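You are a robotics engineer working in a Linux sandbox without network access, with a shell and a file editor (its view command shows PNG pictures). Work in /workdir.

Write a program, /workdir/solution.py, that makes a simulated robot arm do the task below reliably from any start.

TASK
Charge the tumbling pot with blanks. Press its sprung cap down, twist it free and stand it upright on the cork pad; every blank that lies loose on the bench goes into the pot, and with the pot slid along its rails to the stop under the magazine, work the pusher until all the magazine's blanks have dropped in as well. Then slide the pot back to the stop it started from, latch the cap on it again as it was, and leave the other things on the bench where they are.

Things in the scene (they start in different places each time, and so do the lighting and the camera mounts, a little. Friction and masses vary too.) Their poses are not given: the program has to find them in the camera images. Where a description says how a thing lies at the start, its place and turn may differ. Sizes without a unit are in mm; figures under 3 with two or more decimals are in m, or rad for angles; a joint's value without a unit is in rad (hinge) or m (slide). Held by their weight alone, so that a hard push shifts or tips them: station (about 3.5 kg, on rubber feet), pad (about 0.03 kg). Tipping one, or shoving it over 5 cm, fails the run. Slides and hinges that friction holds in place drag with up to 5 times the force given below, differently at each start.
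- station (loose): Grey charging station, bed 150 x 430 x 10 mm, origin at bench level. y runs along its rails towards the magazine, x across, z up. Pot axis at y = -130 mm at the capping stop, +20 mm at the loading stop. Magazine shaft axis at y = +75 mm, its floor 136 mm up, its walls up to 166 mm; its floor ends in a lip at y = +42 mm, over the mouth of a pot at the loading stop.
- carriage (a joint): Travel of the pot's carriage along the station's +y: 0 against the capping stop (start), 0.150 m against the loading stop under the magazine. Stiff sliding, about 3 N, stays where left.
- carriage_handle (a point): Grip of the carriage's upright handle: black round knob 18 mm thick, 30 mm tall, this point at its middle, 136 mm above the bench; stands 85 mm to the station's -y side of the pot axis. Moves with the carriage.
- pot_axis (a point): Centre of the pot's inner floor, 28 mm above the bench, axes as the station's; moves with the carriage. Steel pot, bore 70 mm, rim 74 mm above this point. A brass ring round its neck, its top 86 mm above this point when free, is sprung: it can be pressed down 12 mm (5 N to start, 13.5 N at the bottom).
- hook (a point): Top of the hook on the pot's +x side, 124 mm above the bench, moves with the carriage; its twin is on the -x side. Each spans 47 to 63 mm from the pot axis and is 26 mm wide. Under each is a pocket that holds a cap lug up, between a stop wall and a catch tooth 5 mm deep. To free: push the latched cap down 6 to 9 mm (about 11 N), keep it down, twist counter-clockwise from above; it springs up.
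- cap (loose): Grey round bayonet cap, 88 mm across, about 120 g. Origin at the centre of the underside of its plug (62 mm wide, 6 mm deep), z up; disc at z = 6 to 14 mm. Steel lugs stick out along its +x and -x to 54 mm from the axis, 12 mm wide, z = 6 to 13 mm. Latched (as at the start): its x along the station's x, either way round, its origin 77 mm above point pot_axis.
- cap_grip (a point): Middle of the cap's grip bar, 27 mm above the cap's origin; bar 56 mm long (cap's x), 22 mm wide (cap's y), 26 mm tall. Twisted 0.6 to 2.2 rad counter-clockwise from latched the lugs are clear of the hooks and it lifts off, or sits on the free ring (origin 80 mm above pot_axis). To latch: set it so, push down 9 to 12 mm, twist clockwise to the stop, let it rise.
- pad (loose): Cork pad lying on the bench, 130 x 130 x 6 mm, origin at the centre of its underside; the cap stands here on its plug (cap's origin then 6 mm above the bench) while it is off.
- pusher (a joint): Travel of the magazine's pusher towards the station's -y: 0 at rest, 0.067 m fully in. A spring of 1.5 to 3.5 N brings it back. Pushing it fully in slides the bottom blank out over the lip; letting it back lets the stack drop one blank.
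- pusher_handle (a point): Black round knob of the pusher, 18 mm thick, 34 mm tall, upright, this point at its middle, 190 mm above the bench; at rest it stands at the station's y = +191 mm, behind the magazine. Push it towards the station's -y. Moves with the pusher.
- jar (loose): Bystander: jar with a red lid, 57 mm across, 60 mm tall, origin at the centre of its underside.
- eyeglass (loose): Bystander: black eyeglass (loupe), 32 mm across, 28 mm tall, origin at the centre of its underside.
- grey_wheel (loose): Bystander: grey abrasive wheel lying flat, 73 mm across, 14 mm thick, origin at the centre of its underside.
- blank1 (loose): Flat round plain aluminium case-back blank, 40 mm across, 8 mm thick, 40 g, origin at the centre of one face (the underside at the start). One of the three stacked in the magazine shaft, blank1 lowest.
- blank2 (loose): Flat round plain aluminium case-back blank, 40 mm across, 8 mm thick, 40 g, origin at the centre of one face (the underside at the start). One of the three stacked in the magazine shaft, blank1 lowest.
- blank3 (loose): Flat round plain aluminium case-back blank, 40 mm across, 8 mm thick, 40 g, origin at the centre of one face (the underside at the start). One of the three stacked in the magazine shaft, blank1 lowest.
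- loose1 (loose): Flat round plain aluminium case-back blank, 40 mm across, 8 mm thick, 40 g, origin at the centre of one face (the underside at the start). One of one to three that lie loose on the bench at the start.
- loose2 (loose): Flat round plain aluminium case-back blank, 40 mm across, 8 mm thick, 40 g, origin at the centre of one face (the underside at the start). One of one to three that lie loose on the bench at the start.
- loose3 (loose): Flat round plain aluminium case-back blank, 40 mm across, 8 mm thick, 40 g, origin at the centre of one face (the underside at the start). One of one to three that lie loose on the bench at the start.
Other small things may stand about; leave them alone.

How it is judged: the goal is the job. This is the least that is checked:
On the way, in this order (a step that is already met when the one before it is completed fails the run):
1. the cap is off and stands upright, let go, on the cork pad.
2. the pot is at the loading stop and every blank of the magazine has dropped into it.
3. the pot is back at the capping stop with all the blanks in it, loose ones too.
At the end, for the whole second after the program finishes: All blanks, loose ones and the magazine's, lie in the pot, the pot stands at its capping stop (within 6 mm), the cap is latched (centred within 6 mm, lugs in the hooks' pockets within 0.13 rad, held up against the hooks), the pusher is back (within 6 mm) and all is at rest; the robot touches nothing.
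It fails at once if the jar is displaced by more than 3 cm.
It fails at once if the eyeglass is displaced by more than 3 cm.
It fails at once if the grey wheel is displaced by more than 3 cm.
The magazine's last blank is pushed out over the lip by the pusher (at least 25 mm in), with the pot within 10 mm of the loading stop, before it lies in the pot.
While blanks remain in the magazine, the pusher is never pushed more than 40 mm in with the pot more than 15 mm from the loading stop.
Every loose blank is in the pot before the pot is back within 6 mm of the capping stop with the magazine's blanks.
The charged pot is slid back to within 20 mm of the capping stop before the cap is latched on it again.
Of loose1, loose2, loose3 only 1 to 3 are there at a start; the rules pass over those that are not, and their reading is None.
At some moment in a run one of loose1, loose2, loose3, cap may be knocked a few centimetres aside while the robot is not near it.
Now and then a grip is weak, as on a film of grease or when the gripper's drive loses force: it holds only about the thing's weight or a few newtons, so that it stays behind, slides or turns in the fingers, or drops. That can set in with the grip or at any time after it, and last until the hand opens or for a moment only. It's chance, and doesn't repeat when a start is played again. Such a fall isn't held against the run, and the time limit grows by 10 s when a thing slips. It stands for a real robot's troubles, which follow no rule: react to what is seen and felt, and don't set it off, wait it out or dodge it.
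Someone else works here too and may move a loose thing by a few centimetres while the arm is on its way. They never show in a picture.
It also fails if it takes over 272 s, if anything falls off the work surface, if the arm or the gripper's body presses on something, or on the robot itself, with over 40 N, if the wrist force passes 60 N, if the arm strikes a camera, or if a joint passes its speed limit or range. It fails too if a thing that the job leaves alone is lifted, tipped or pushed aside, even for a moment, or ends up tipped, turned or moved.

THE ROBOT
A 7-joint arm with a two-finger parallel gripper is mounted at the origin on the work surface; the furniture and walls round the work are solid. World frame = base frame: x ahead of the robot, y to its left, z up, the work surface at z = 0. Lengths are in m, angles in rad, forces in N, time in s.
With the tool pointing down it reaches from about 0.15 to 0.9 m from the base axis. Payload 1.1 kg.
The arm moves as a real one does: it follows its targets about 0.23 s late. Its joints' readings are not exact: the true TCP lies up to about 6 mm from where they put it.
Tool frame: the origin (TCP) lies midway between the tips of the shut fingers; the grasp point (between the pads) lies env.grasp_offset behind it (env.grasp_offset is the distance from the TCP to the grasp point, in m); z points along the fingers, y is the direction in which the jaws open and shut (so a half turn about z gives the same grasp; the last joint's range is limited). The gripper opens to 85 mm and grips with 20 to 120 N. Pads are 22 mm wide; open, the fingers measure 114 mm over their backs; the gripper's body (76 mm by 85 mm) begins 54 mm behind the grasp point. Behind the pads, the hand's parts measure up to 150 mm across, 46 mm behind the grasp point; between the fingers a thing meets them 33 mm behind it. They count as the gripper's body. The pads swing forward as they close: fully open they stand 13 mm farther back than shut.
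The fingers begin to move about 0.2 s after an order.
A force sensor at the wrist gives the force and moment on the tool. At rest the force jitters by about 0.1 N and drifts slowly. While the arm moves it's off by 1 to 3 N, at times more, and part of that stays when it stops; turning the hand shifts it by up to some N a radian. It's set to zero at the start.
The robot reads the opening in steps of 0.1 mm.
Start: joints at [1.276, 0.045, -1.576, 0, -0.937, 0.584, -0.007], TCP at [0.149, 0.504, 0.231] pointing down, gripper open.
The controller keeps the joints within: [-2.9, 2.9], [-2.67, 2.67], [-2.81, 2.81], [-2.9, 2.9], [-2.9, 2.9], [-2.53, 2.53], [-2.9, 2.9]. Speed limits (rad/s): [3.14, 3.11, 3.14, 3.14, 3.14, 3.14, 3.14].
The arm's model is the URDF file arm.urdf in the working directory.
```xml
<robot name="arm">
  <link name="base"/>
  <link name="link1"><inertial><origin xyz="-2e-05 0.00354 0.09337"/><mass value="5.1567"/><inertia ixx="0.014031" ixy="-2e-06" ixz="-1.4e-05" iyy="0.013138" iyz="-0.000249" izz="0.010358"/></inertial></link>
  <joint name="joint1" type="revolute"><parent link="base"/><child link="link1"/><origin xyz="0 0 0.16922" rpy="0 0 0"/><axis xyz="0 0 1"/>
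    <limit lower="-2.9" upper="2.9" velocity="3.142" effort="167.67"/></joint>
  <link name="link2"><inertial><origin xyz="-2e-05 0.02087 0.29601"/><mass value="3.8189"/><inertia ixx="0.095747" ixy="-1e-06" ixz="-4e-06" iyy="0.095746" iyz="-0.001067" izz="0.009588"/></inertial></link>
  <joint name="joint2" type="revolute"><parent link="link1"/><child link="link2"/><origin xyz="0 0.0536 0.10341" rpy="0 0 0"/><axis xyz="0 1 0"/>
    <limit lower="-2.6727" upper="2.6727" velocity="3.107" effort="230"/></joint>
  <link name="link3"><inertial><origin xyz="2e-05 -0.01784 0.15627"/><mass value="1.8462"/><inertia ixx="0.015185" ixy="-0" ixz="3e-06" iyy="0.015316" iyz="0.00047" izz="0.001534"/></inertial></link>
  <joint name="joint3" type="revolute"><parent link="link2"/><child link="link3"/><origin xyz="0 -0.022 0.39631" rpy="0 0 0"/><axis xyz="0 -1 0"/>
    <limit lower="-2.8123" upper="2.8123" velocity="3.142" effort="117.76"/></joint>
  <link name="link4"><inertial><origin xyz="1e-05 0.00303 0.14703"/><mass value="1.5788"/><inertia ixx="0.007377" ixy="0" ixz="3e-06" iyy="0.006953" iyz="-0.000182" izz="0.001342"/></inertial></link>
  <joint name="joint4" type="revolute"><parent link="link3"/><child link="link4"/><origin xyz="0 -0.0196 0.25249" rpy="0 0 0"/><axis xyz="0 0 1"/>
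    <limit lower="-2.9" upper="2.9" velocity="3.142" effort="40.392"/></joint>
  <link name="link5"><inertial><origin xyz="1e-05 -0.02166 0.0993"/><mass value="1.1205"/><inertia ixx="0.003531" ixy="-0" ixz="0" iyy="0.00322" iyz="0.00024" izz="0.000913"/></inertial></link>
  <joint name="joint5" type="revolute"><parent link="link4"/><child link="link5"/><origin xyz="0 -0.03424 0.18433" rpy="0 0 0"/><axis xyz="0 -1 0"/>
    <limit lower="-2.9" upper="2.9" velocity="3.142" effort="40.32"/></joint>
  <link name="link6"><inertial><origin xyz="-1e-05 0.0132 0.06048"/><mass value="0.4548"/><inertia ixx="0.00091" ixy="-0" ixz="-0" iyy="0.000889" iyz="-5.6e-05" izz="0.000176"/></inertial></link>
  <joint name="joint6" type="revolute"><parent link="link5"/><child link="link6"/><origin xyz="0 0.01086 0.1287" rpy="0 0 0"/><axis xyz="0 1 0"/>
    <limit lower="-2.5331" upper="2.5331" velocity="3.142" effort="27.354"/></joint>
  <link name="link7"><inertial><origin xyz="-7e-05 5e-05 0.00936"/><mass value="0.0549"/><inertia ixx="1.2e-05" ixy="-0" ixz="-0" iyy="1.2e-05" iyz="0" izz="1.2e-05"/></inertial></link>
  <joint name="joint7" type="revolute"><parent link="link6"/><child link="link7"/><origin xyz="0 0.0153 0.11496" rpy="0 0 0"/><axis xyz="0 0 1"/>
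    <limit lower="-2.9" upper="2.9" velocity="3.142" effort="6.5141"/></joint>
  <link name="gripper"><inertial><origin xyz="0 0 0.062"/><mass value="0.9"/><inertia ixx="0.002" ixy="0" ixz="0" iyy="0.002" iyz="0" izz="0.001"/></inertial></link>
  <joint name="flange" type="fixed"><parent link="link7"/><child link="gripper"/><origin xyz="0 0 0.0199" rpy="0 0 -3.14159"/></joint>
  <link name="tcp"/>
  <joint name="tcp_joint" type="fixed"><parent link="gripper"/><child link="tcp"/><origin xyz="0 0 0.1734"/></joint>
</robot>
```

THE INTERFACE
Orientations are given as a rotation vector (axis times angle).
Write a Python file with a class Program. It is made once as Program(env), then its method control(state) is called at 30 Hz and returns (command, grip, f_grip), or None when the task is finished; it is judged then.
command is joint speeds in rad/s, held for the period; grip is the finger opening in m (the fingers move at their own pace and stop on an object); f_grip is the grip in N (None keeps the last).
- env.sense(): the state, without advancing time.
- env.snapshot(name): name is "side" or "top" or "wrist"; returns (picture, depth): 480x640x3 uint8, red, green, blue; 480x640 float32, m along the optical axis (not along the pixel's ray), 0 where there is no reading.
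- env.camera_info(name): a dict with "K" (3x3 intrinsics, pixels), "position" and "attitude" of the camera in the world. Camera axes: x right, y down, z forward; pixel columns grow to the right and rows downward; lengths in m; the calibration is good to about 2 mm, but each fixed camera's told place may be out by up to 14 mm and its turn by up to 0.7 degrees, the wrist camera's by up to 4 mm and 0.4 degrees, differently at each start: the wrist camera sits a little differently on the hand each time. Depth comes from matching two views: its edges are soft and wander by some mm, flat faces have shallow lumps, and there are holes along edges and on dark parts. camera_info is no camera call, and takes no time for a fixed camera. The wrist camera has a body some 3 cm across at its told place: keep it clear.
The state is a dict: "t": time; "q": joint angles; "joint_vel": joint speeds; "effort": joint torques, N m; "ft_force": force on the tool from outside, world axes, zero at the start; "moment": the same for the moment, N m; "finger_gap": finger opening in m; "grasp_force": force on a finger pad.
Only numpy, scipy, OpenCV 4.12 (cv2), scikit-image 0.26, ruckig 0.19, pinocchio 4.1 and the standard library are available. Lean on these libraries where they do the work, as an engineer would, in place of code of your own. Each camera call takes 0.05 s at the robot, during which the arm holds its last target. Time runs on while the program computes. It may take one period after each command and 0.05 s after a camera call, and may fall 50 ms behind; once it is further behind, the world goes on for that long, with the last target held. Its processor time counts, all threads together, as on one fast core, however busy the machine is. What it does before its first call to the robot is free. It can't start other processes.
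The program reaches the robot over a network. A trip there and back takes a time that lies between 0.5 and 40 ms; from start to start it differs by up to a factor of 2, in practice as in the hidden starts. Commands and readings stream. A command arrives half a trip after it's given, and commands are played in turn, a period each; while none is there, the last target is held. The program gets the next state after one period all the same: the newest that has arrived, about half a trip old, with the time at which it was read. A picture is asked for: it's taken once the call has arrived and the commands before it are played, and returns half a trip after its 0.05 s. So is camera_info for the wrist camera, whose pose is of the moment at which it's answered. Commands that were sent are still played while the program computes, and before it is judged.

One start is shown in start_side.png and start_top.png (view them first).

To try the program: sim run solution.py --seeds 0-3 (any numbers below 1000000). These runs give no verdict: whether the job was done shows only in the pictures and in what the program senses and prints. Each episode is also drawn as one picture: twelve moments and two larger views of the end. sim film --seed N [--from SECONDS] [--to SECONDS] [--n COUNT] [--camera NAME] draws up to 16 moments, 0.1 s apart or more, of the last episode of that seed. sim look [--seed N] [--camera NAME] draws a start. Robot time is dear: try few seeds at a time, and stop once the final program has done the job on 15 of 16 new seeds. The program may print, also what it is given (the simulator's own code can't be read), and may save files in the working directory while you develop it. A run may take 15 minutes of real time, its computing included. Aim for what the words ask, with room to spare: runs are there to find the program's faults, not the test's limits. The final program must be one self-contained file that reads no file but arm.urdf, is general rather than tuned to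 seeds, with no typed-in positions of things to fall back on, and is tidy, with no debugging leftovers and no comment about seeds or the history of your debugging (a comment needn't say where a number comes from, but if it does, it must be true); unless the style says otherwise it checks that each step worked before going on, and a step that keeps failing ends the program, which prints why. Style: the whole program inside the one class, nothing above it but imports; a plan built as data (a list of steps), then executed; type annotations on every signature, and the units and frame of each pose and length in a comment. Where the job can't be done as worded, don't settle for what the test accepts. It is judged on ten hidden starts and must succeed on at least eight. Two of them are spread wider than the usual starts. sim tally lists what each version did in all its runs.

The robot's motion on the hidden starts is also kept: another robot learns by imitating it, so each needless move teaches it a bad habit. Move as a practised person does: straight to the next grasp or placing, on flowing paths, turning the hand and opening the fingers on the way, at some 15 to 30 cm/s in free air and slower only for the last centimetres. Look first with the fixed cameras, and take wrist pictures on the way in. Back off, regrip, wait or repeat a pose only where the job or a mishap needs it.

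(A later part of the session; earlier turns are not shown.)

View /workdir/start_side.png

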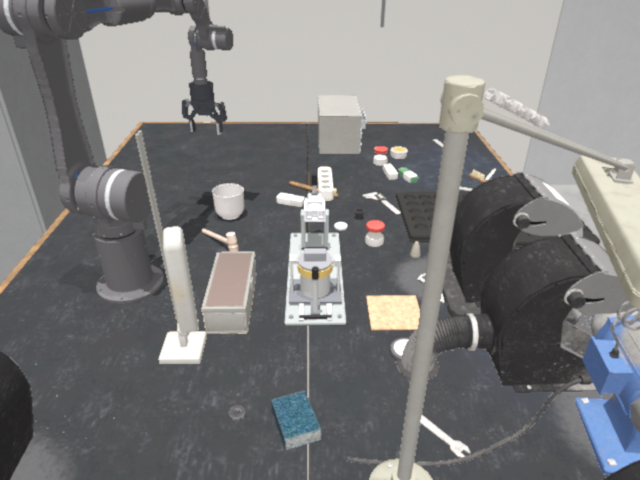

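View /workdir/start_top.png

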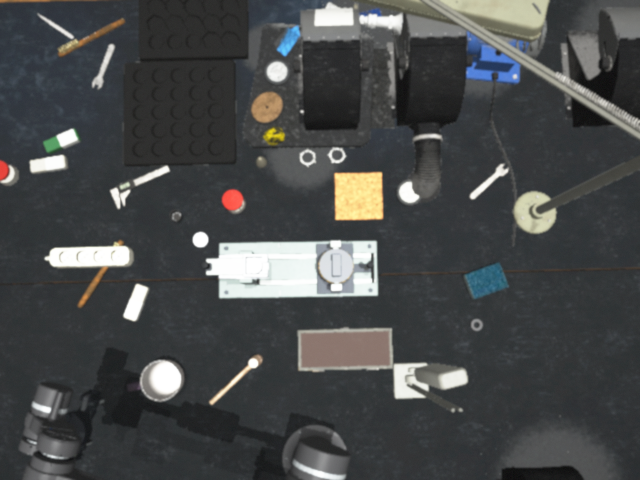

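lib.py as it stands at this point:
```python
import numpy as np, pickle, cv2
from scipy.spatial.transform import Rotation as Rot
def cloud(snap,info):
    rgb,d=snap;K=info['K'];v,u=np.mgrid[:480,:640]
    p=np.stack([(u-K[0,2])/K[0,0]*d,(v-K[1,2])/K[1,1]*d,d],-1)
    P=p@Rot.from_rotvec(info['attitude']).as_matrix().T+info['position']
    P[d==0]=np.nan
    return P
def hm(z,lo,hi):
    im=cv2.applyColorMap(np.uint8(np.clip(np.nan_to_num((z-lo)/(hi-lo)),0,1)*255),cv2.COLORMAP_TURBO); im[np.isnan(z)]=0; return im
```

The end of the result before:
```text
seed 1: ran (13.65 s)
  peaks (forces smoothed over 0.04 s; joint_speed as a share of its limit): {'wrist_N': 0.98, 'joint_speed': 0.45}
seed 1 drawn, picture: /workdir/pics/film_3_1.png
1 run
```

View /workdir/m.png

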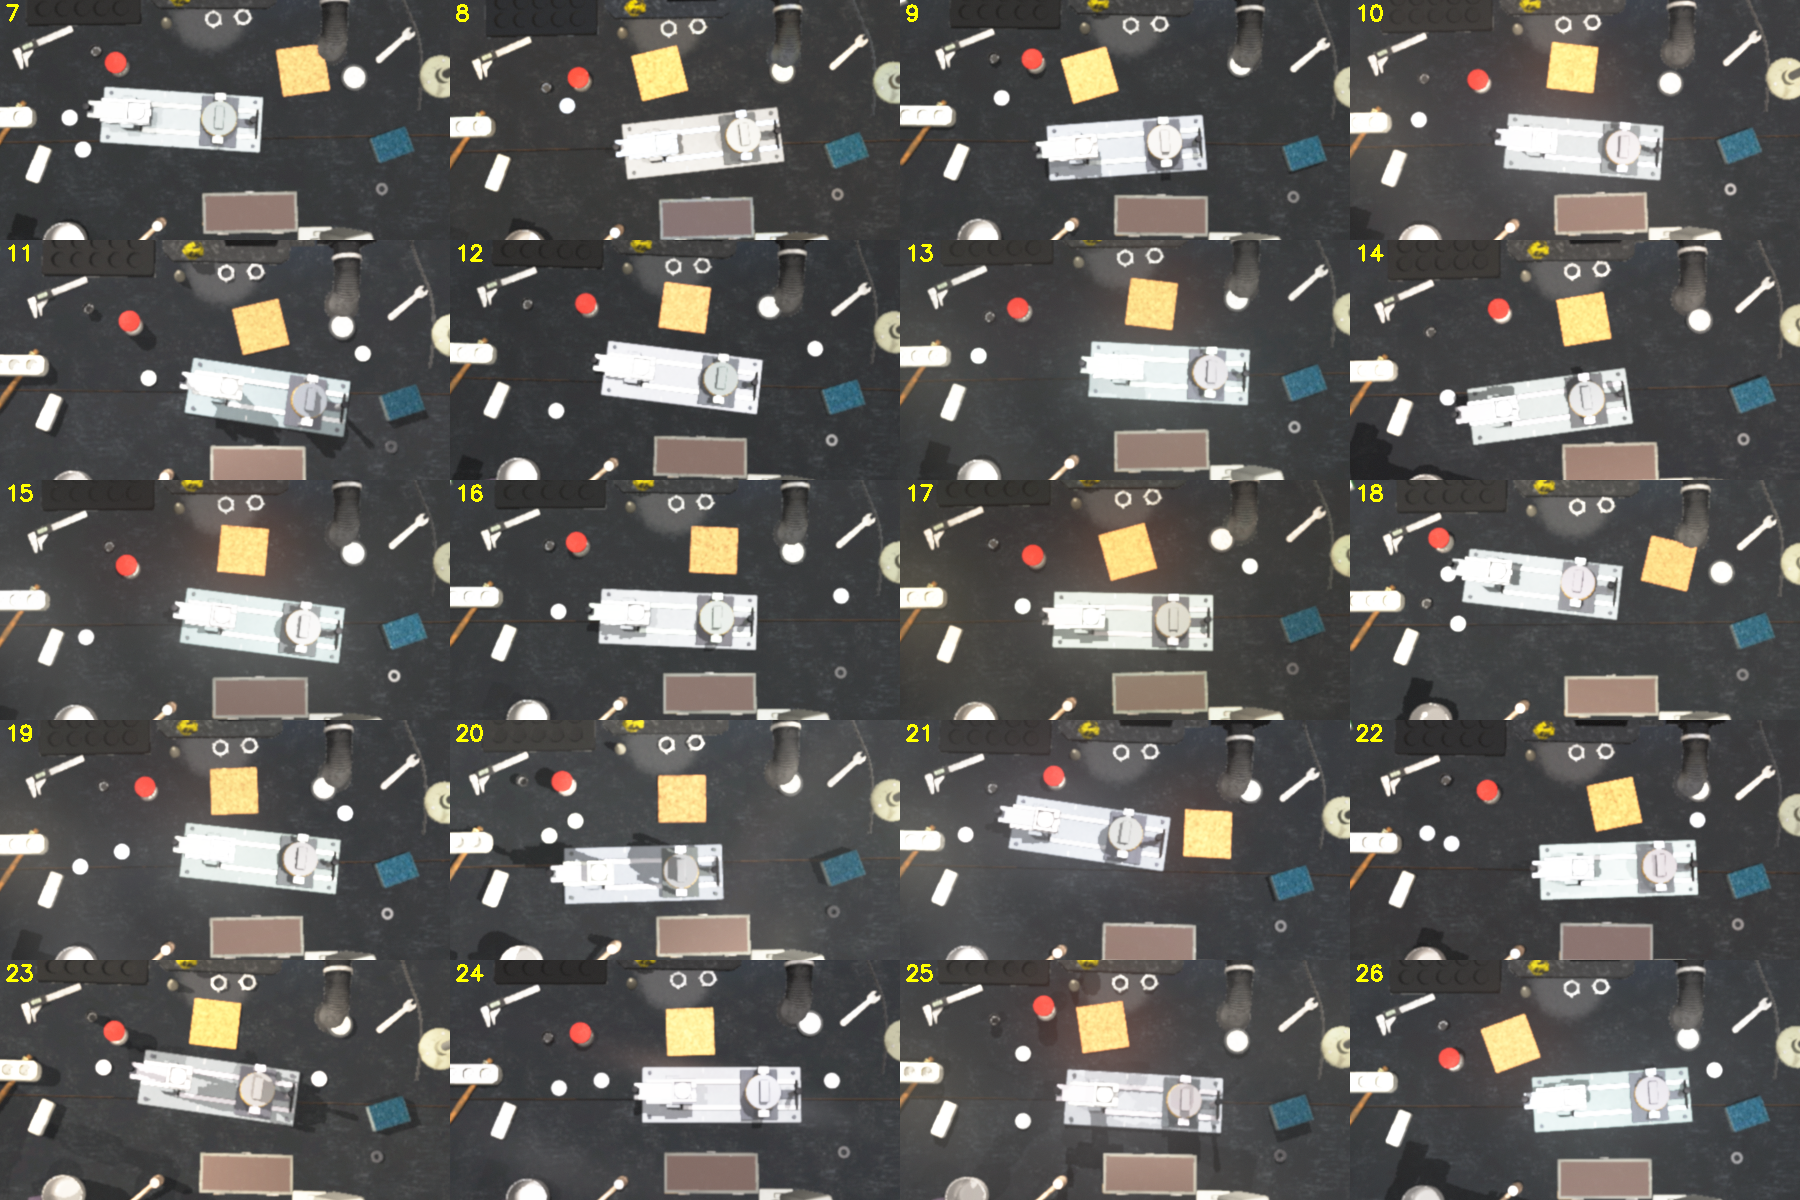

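```bash
cd /workdir; cat >> lib.py <<'E'
import pinocchio as pin
_m=pin.buildModelFromUrdf('/workdir/arm.urdf');_D=_m.createData()
def fk(q):
    pin.framesForwardKinematics(_m,_D,q);return _D.oMf[_m.getFrameId('tcp')].homogeneous.copy()
def T_of(i):
    T=np.eye(4);T[:3,:3]=Rot.from_rotvec(i['attitude']).as_matrix();T[:3,3]=i['position'];return T
def info_of(T,K): return dict(K=K,position=T[:3,3],attitude=Rot.from_matrix(T[:3,:3]).as_rotvec())
E
python -c "
from lib import *
d=pickle.load(open('data/probe2.pkl','rb'))
X=np.linalg.inv(fk(d['q0']))@T_of(d['info'])
ims=[]
for tag,im,t0,st in d['snaps']:
    print(tag,t0,st['t'],st['finger_gap'],fk(st['q'])[:3,3].round(4),st['ft_force'].round(2))
    P=cloud(im,info_of(fk(st['q'])@X,d['info']['K']))
    if tag in('pusher','pot high','pot low','pot turned','blank high','blank shut'): ims.append(np.hstack([im[0][...,::-1],hm(P[...,2],0,.21)]))
cv2.imwrite('m.png',np.vstack(ims[:3]));cv2.imwrite('m2.png',np.vstack(ims[3:]))
for st,q,p in d['log'][:130:3]: print(round(st['t'],3),p.round(4),(fk(st['q'])[:3,3]-p[:3]).round(4),st['ft_force'].round(2),st['finger_gap'])
"; python -c "import matplotlib"
```

View /workdir/m.png

View /workdir/m2.png

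View /workdir/pics/film_3_1.png

```text
start 0.0 0.0583 0.08541 [0.1484 0.5031 0.2306] [ 0.17 -0.    0.06]
pusher 2.4583 2.5167 0.08497199999999999 [0.48   0.2005 0.2807] [-1.5   0.44 -0.14]
mv 2.9833 3.0417 0.045114 [0.4871 0.1752 0.2771] [-1.27 -0.27 -0.8 ]
mv 3.375 3.4333 0.044968 [0.4952 0.0998 0.273 ] [-0.27 -0.13  0.95]
mv 3.7667 3.8333 0.044968 [0.5012 0.0144 0.2694] [-1.13  0.18 -0.7 ]
pot high 4.9333 4.9917 0.044968 [ 0.5102 -0.0897  0.2607] [-1.17 -0.1   0.22]
pot low 6.425 6.4833 0.044968 [ 0.5106 -0.0901  0.1809] [-1.23  0.27 -0.14]
pot turned 8.6167 8.675 0.060006 [ 0.5105 -0.0901  0.2204] [ 0.05  0.43 -0.09]
mv 9.3417 9.4 0.060006 [ 0.5371 -0.1527  0.2167] [-0.76  0.96 -1.4 ]
mv 9.7333 9.8 0.060006 [ 0.5612 -0.228   0.2123] [-0.01 -1.33  3.04]
blank high 11.0333 11.0917 0.060006 [ 0.6062 -0.3471  0.201 ] [-0.93  0.13 -0.08]
blank shut 12.2917 12.35 0.0 [ 0.6063 -0.3474  0.1709] [-0.86 -0.27  0.17]
0.0 [0.1484 0.5031 0.2306 1.2838] [-0.  0. -0.] [0. 0. 0.] 0.08541
0.158 [0.1504 0.5012 0.2323 1.2741] [-0.002   0.002  -0.0017] [ 0.02  0.15 -0.09] 0.08541
0.258 [0.1586 0.4929 0.2353 1.2327] [-0.0103  0.0103 -0.0045] [-0.02  0.29 -0.4 ] 0.08541
0.358 [0.1749 0.4768 0.2383 1.1563] [-0.0246  0.0259 -0.0055] [-0.64  0.61 -0.45] 0.08497199999999999
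0.458 [0.1977 0.4555 0.2413 1.066 ] [-0.0403  0.0422 -0.0042] [-1.14  1.01  0.35] 0.08497199999999999
0.558 [0.2226 0.4332 0.2443 0.9751] [-0.0522  0.0511 -0.0045] [0.69 1.86 1.41] 0.08497199999999999
0.658 [0.2476 0.4109 0.2473 0.8841] [-0.0583  0.056  -0.0047] [-0.02  0.54 -1.15] 0.08497199999999999
0.758 [0.2726 0.3886 0.2503 0.7931] [-0.0608  0.0584 -0.0046] [-0.17  1.3  -2.51] 0.08497199999999999
0.858 [0.2976 0.3663 0.2533 0.7022] [-0.0618  0.0594 -0.0045] [-1.59  0.36 -1.56] 0.08497199999999999
0.958 [0.3226 0.344  0.2563 0.6112] [-0.062   0.06   -0.0045] [ 1.27 -0.3  -1.41] 0.08497199999999999
1.058 [0.3476 0.3218 0.2593 0.5203] [-0.0618  0.0606 -0.0045] [-2.52 -0.89  1.07] 0.08497199999999999
1.158 [0.3726 0.2995 0.2623 0.4293] [-0.0617  0.0609 -0.0053] [-2.15 -0.94 -1.99] 0.08497199999999999
1.258 [0.3976 0.2772 0.2653 0.3383] [-0.0631  0.0594 -0.0072] [-0.65  1.25 -0.96] 0.08497199999999999
1.358 [0.4226 0.2549 0.2683 0.2474] [-0.0636  0.0591 -0.0057] [0.31 0.17 1.03] 0.08497199999999999
1.458 [0.4466 0.2329 0.2713 0.1565] [-0.0634  0.0584 -0.005 ] [ 0.34  2.16 -1.5 ] 0.08497199999999999
1.558 [0.4654 0.2146 0.2743 0.073 ] [-0.058   0.0541 -0.0051] [-1.52  0.45  0.15] 0.08497199999999999
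1.658 [0.4762 0.2038 0.2774 0.0189] [-0.0452  0.0433 -0.0051] [-1.49  2.2  -1.22] 0.08497199999999999
1.758 [0.4798 0.2002 0.2798 0.0012] [-0.029   0.0277 -0.0046] [-1.87 -0.61 -0.11] 0.08497199999999999
1.858 [ 0.48  0.2   0.28 -0.  ] [-0.0153  0.0138 -0.0021] [-0.77  0.42  2.91] 0.08497199999999999
1.958 [ 0.48  0.2   0.28 -0.  ] [-0.0072  0.0059  0.0001] [-0.65 -0.09 -0.06] 0.08497199999999999
2.058 [ 0.48  0.2   0.28 -0.  ] [-0.0033  0.0028  0.0008] [-1.5   0.16 -0.13] 0.08497199999999999
2.158 [ 0.48  0.2   0.28 -0.  ] [-0.0017  0.0016  0.0008] [-1.    0.25 -0.61] 0.08497199999999999
2.258 [ 0.48  0.2   0.28 -0.  ] [-0.0009  0.0011  0.0007] [-0.84  0.59 -0.09] 0.08497199999999999
2.358 [ 0.48  0.2   0.28 -0.  ] [-0.0005  0.0008  0.0007] [-1.19  0.3  -0.05] 0.08497199999999999
2.458 [4.8e-01 2.0e-01 2.8e-01 2.0e-04] [-0.0002  0.0006  0.0007] [-1.37  0.52 -0.31] 0.08497199999999999
2.617 [0.4814 0.198  0.2789 0.007 ] [-0.0013  0.0023  0.0017] [-1.22  0.56 -0.03] 0.08497199999999999
2.717 [0.4834 0.1897 0.2776 0.017 ] [-0.003   0.0103  0.0029] [-1.33  0.52 -0.12] 0.08497199999999999
2.817 [0.4854 0.1735 0.2763 0.0269] [-0.004   0.0245  0.004 ] [-1.78  0.56  0.41] 0.073876
2.917 [0.4874 0.1507 0.275  0.0369] [-0.0036  0.0411  0.0052] [-1.79  0.47  0.25] 0.05986
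3.075 [0.4894 0.1257 0.2737 0.0468] [-0.0013  0.0437  0.0028] [-1.36 -0.49 -0.88] 0.044968
3.175 [0.4914 0.1007 0.2724 0.0568] [-0.0011  0.0529  0.0033] [-0.75 -0.05 -0.1 ] 0.044968
3.275 [0.4933 0.0757 0.2711 0.0667] [-0.0013  0.0596  0.0037] [-0.22  1.12 -0.93] 0.044968
3.375 [0.4953 0.0507 0.2698 0.0767] [-0.0013  0.0628  0.0039] [-1.49 -0.09 -0.82] 0.044968
3.533 [0.4973 0.0257 0.2685 0.0867] [-0.0005  0.0529  0.0034] [-3.78  0.13 -0.6 ] 0.044968
3.633 [0.4993 0.0007 0.2672 0.0966] [-0.001   0.0588  0.0037] [-0.52  0.42 -1.73] 0.044968
3.733 [ 0.5013 -0.0243  0.2659  0.1066] [-0.0014  0.0622  0.0039] [-0.48  1.01 -0.94] 0.044968
3.9 [ 0.5033 -0.0489  0.2645  0.1165] [-0.0017  0.0488  0.0049] [-2.24 -0.22 -0.49] 0.044968
4.0 [ 0.5053 -0.0699  0.2632  0.1265] [-0.0038  0.0517  0.0051] [-1.67  0.92 -0.88] 0.044968
4.1 [ 0.5073 -0.0835  0.2619  0.1365] [-0.0055  0.0458  0.0038] [-1.71  0.46 -0.47] 0.044968
4.2 [ 0.5093 -0.0892  0.2606  0.1463] [-0.0059  0.0323  0.0033] [-1.32 -0.9  -0.02] 0.044968
4.3 [ 0.51 -0.09  0.26  0.15] [-0.0046  0.0176  0.0027] [-0.11 -0.13 -0.18] 0.044968
4.4 [ 0.51 -0.09  0.26  0.15] [-0.0029  0.008   0.0015] [-1.22 -0.05  0.91] 0.044968
4.5 [ 0.51 -0.09  0.26  0.15] [-0.0016  0.0035  0.0008] [-0.71  0.08  0.55] 0.044968
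4.6 [ 0.51 -0.09  0.26  0.15] [-0.0008  0.0018  0.0007] [-0.55 -0.06  0.13] 0.044968
Traceback (most recent call last):
  File "<string>", line 1, in <module>
    import matplotlib
ModuleNotFoundError: No module named 'matplotlib'
```

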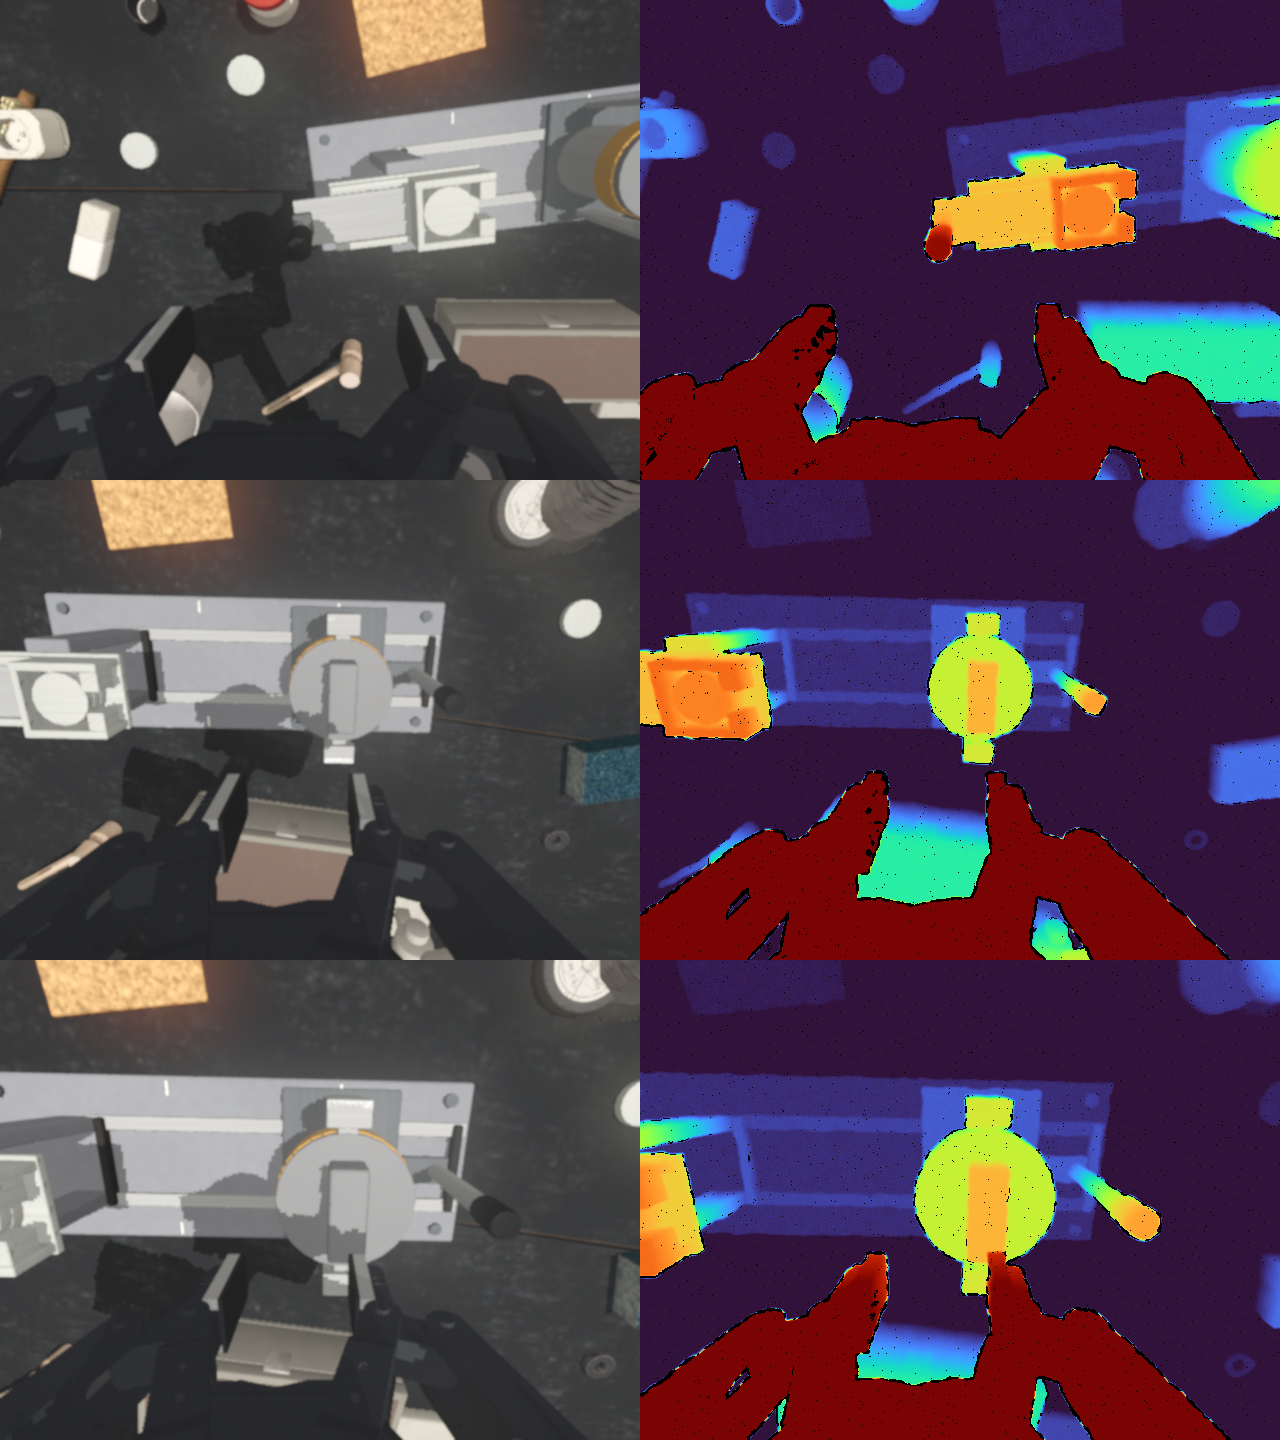

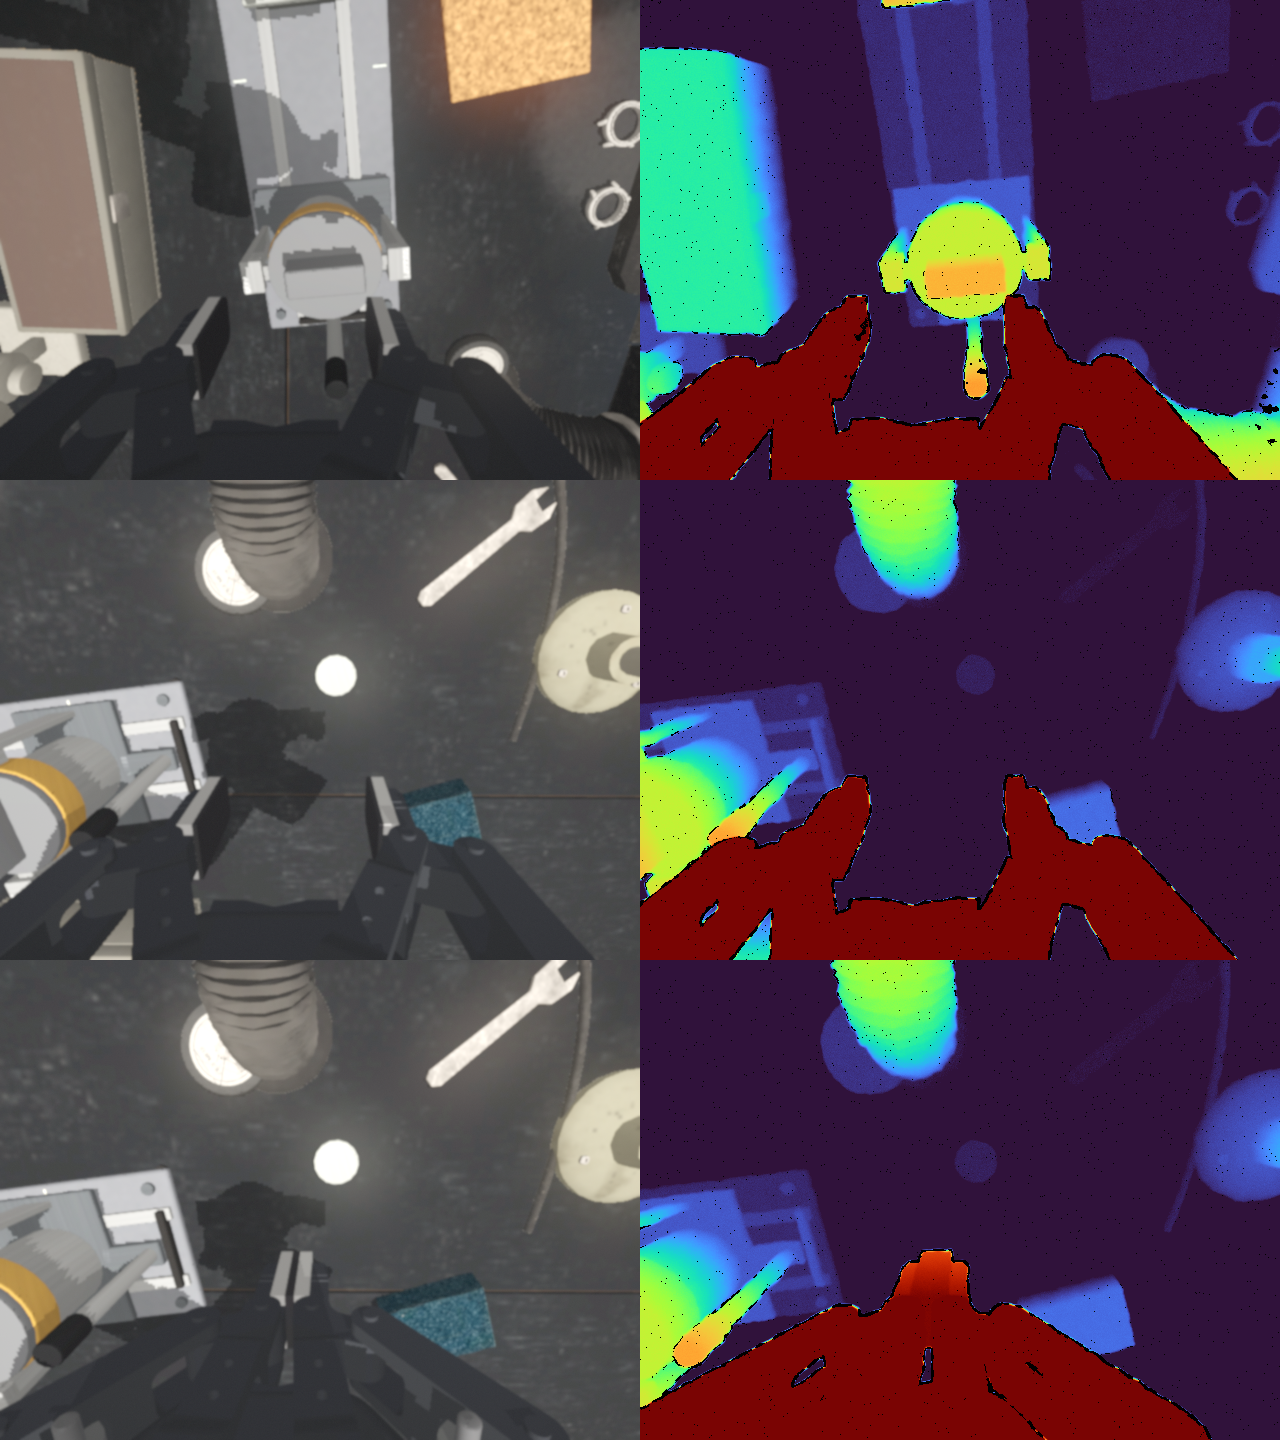

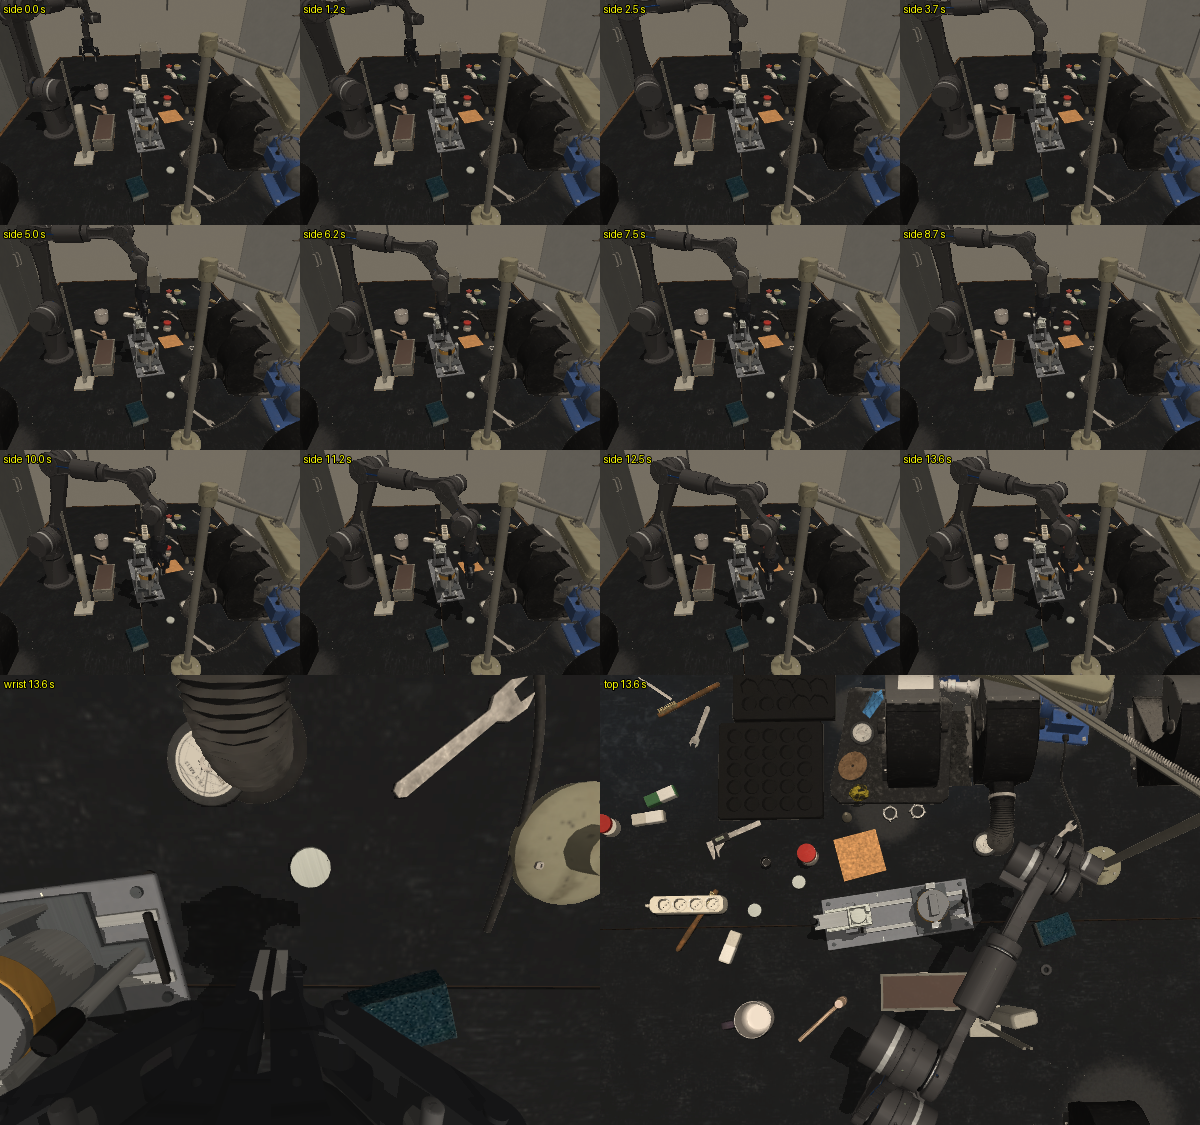

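```bash
cd /workdir; cat > a1.py <<'E'
from lib import *
np.set_printoptions(precision=4,suppress=True,linewidth=160)
d=pickle.load(open('data/probe2.pkl','rb'));K=d['info']['K']
X=np.linalg.inv(fk(d['q0']))@T_of(d['info'])
ts=np.array([l[0]['t'] for l in d['log']]+[s[3]['t'] for s in d['snaps']]);qs=np.array([l[0]['q'] for l in d['log']]+[s[3]['q'] for s in d['snaps']]);o=np.argsort(ts);ts=ts[o];qs=qs[o]
def qat(t): return np.array([np.interp(t,ts,qs[:,i]) for i in range(7)])
for tag,im,t0,st in d['snaps']:
  for dt in ([0,.025,.05,.075] if tag=='mv' else [0]):
    P=cloud(im,info_of(fk(qat(st['t']-dt))@X,K))
    p=P.reshape(-1,3);p=p[~np.isnan(p[:,0])]
    t=p[abs(p[:,2]+.003)<.006]
    for k in range(3):
        A=np.c_[t[:,:2]-fk(st['q'])[:2,3],np.ones(len(t))];c=np.linalg.lstsq(A,t[:,2])[0];r=A@c-t[:,2];t=t[abs(r)<.002]
    b=p[(np.hypot(p[:,0]-.51,p[:,1]+.09)<.055)&(abs(p[:,2]-c[2]-.145)<.004)]
    m=p[(np.hypot(p[:,0]-.48,p[:,1]-.11)<.06)&(abs(p[:,2]-c[2]-.166)<.003)]
    print(tag,dt,'plane',c,r.std().round(4),'bar',len(b),(np.percentile(b,2,0)+np.percentile(b,98,0))/2 if len(b) else '','mag',(np.percentile(m,2,0)+np.percentile(m,98,0))/2 if len(m) else '')
# finger in the tool frame
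out=[]
for name,im in [('s0',pickle.load(open('data/s0.pkl','rb'))['wrist'][0]),('s1',pickle.load(open('data/s1.pkl','rb'))['wrist'][0]),('shut',d['snaps'][-1][1])]:
    P=cloud(im,info_of(X,K))
    out.append(cv2.resize(np.hstack([im[0][260:420,100:480,::-1],hm(P[260:420,100:480,0],-.015,.025)]),None,fx=2.2,fy=2.2,interpolation=0))
cv2.imwrite('m.png',np.vstack(out))
# ortho
img=np.full((900,1400),np.nan)
for tag,im,t0,st in d['snaps']:
    if tag in('pusher','pot high','pot turned'):
        P=cloud(im,info_of(fk(st['q'])@X,K)).reshape(-1,3);P=P[P[:,2]<.212]
        a=.14;c,s=np.cos(a),np.sin(a);x=(P[:,0]-.51)*c+(P[:,1]+.09)*s;y=-(P[:,0]-.51)*s+(P[:,1]+.09)*c
        u=np.int32((.4-y)*1000)*2;v=np.int32((.2-x)*1000)*2;ok=(u>=0)&(u<1398)&(v>=0)&(v<898)
        for a in(0,1):
          for b in(0,1): np.fmax.at(img,(v[ok]+a,u[ok]+b),P[ok,2])
cv2.imwrite('m2.png',hm(img,-.01,.21))
E
python a1.py
```

View /workdir/m.png

View /workdir/m2.png

```text
start 0 plane [-0.0009  0.0002 -0.0029] 0.0008 bar 0  mag 
pusher 0 plane [ 0.0008  0.0017 -0.0026] 0.0008 bar 0  mag [0.4956 0.0939 0.1626]
mv 0 plane [ 0.0007  0.0015 -0.0038] 0.0008 bar 0  mag [0.497  0.0859 0.1614]
mv 0.025 plane [ 0.0007  0.0016 -0.0032] 0.0008 bar 0  mag [0.4965 0.0898 0.162 ]
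mv 0.05 plane [ 0.0008  0.0017 -0.0026] 0.0008 bar 0  mag [0.496  0.0936 0.1626]
mv 0.075 plane [ 0.001   0.0018 -0.002 ] 0.0008 bar 0  mag [0.4952 0.097  0.1633]
mv 0 plane [ 0.0008  0.0014 -0.0031] 0.0008 bar 1899 [ 0.524  -0.1177  0.1406] mag [0.4966 0.081  0.1622]
mv 0.025 plane [ 0.0008  0.0014 -0.0029] 0.0008 bar 1902 [ 0.5231 -0.112   0.1409] mag [0.4964 0.0866 0.1625]
mv 0.05 plane [ 0.0007  0.0014 -0.0026] 0.0008 bar 1904 [ 0.5221 -0.1062  0.1412] mag [0.4961 0.0925 0.1628]
mv 0.075 plane [ 0.0007  0.0014 -0.0023] 0.0008 bar 1904 [ 0.5211 -0.1005  0.1415] mag [0.4957 0.0982 0.163 ]
mv 0 plane [ 0.0013  0.0009 -0.0026] 0.0008 bar 1866 [ 0.5236 -0.1211  0.1414] mag [0.4959 0.0796 0.1627]
mv 0.025 plane [ 0.0011  0.001  -0.0026] 0.0008 bar 1873 [ 0.523  -0.1152  0.1414] mag [0.4965 0.0832 0.1628]
mv 0.05 plane [ 0.0008  0.001  -0.0025] 0.0008 bar 1873 [ 0.5224 -0.1093  0.1415] mag [0.4967 0.0891 0.1628]
mv 0.075 plane [ 0.0007  0.001  -0.0024] 0.0008 bar 1873 [ 0.5217 -0.1035  0.1416] mag [0.4967 0.0949 0.1629]
pot high 0 plane [ 0.0007  0.0003 -0.0027] 0.0008 bar 1834 [ 0.5229 -0.1094  0.1416] mag [0.4972 0.0896 0.1626]
pot low 0 plane [ 0.0006  0.0003 -0.0028] 0.0007 bar 3356 [ 0.5229 -0.109   0.1414] mag [0.4824 0.0606 0.1623]
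pot turned 0 plane [ 0.0016 -0.0027 -0.0026] 0.0007 bar 2224 [ 0.5201 -0.1138  0.1414] mag 
mv 0 plane [ 0.0006 -0.0026 -0.0036] 0.0008 bar 2681 [ 0.5258 -0.1226  0.1406] mag 
mv 0.025 plane [ 0.0007 -0.0027 -0.0032] 0.0008 bar 2734 [ 0.5233 -0.1177  0.1409] mag 
mv 0.05 plane [ 0.0008 -0.0027 -0.0029] 0.0008 bar 2734 [ 0.5205 -0.113   0.1413] mag 
mv 0.075 plane [ 0.0009 -0.0027 -0.0026] 0.0008 bar 2731 [ 0.5179 -0.1084  0.1416] mag 
mv 0 plane [ 0.0001 -0.0018 -0.0039] 0.0008 bar 2732 [ 0.5325 -0.1221  0.1403] mag 
mv 0.025 plane [ 0.0001 -0.0019 -0.0036] 0.0008 bar 3164 [ 0.5291 -0.118   0.1405] mag 
mv 0.05 plane [ 0.0001 -0.0019 -0.0033] 0.0008 bar 3236 [ 0.524  -0.1139  0.1407] mag 
mv 0.075 plane [ 0.0001 -0.0019 -0.003 ] 0.0008 bar 3236 [ 0.5187 -0.11    0.141 ] mag 
blank high 0 plane [ 0.0004 -0.0001 -0.0038] 0.0007 bar 14 [ 0.4977 -0.1271  0.138 ] mag 
blank shut 0 plane [ 0.0003 -0.     -0.0038] 0.0007 bar 0  mag
```

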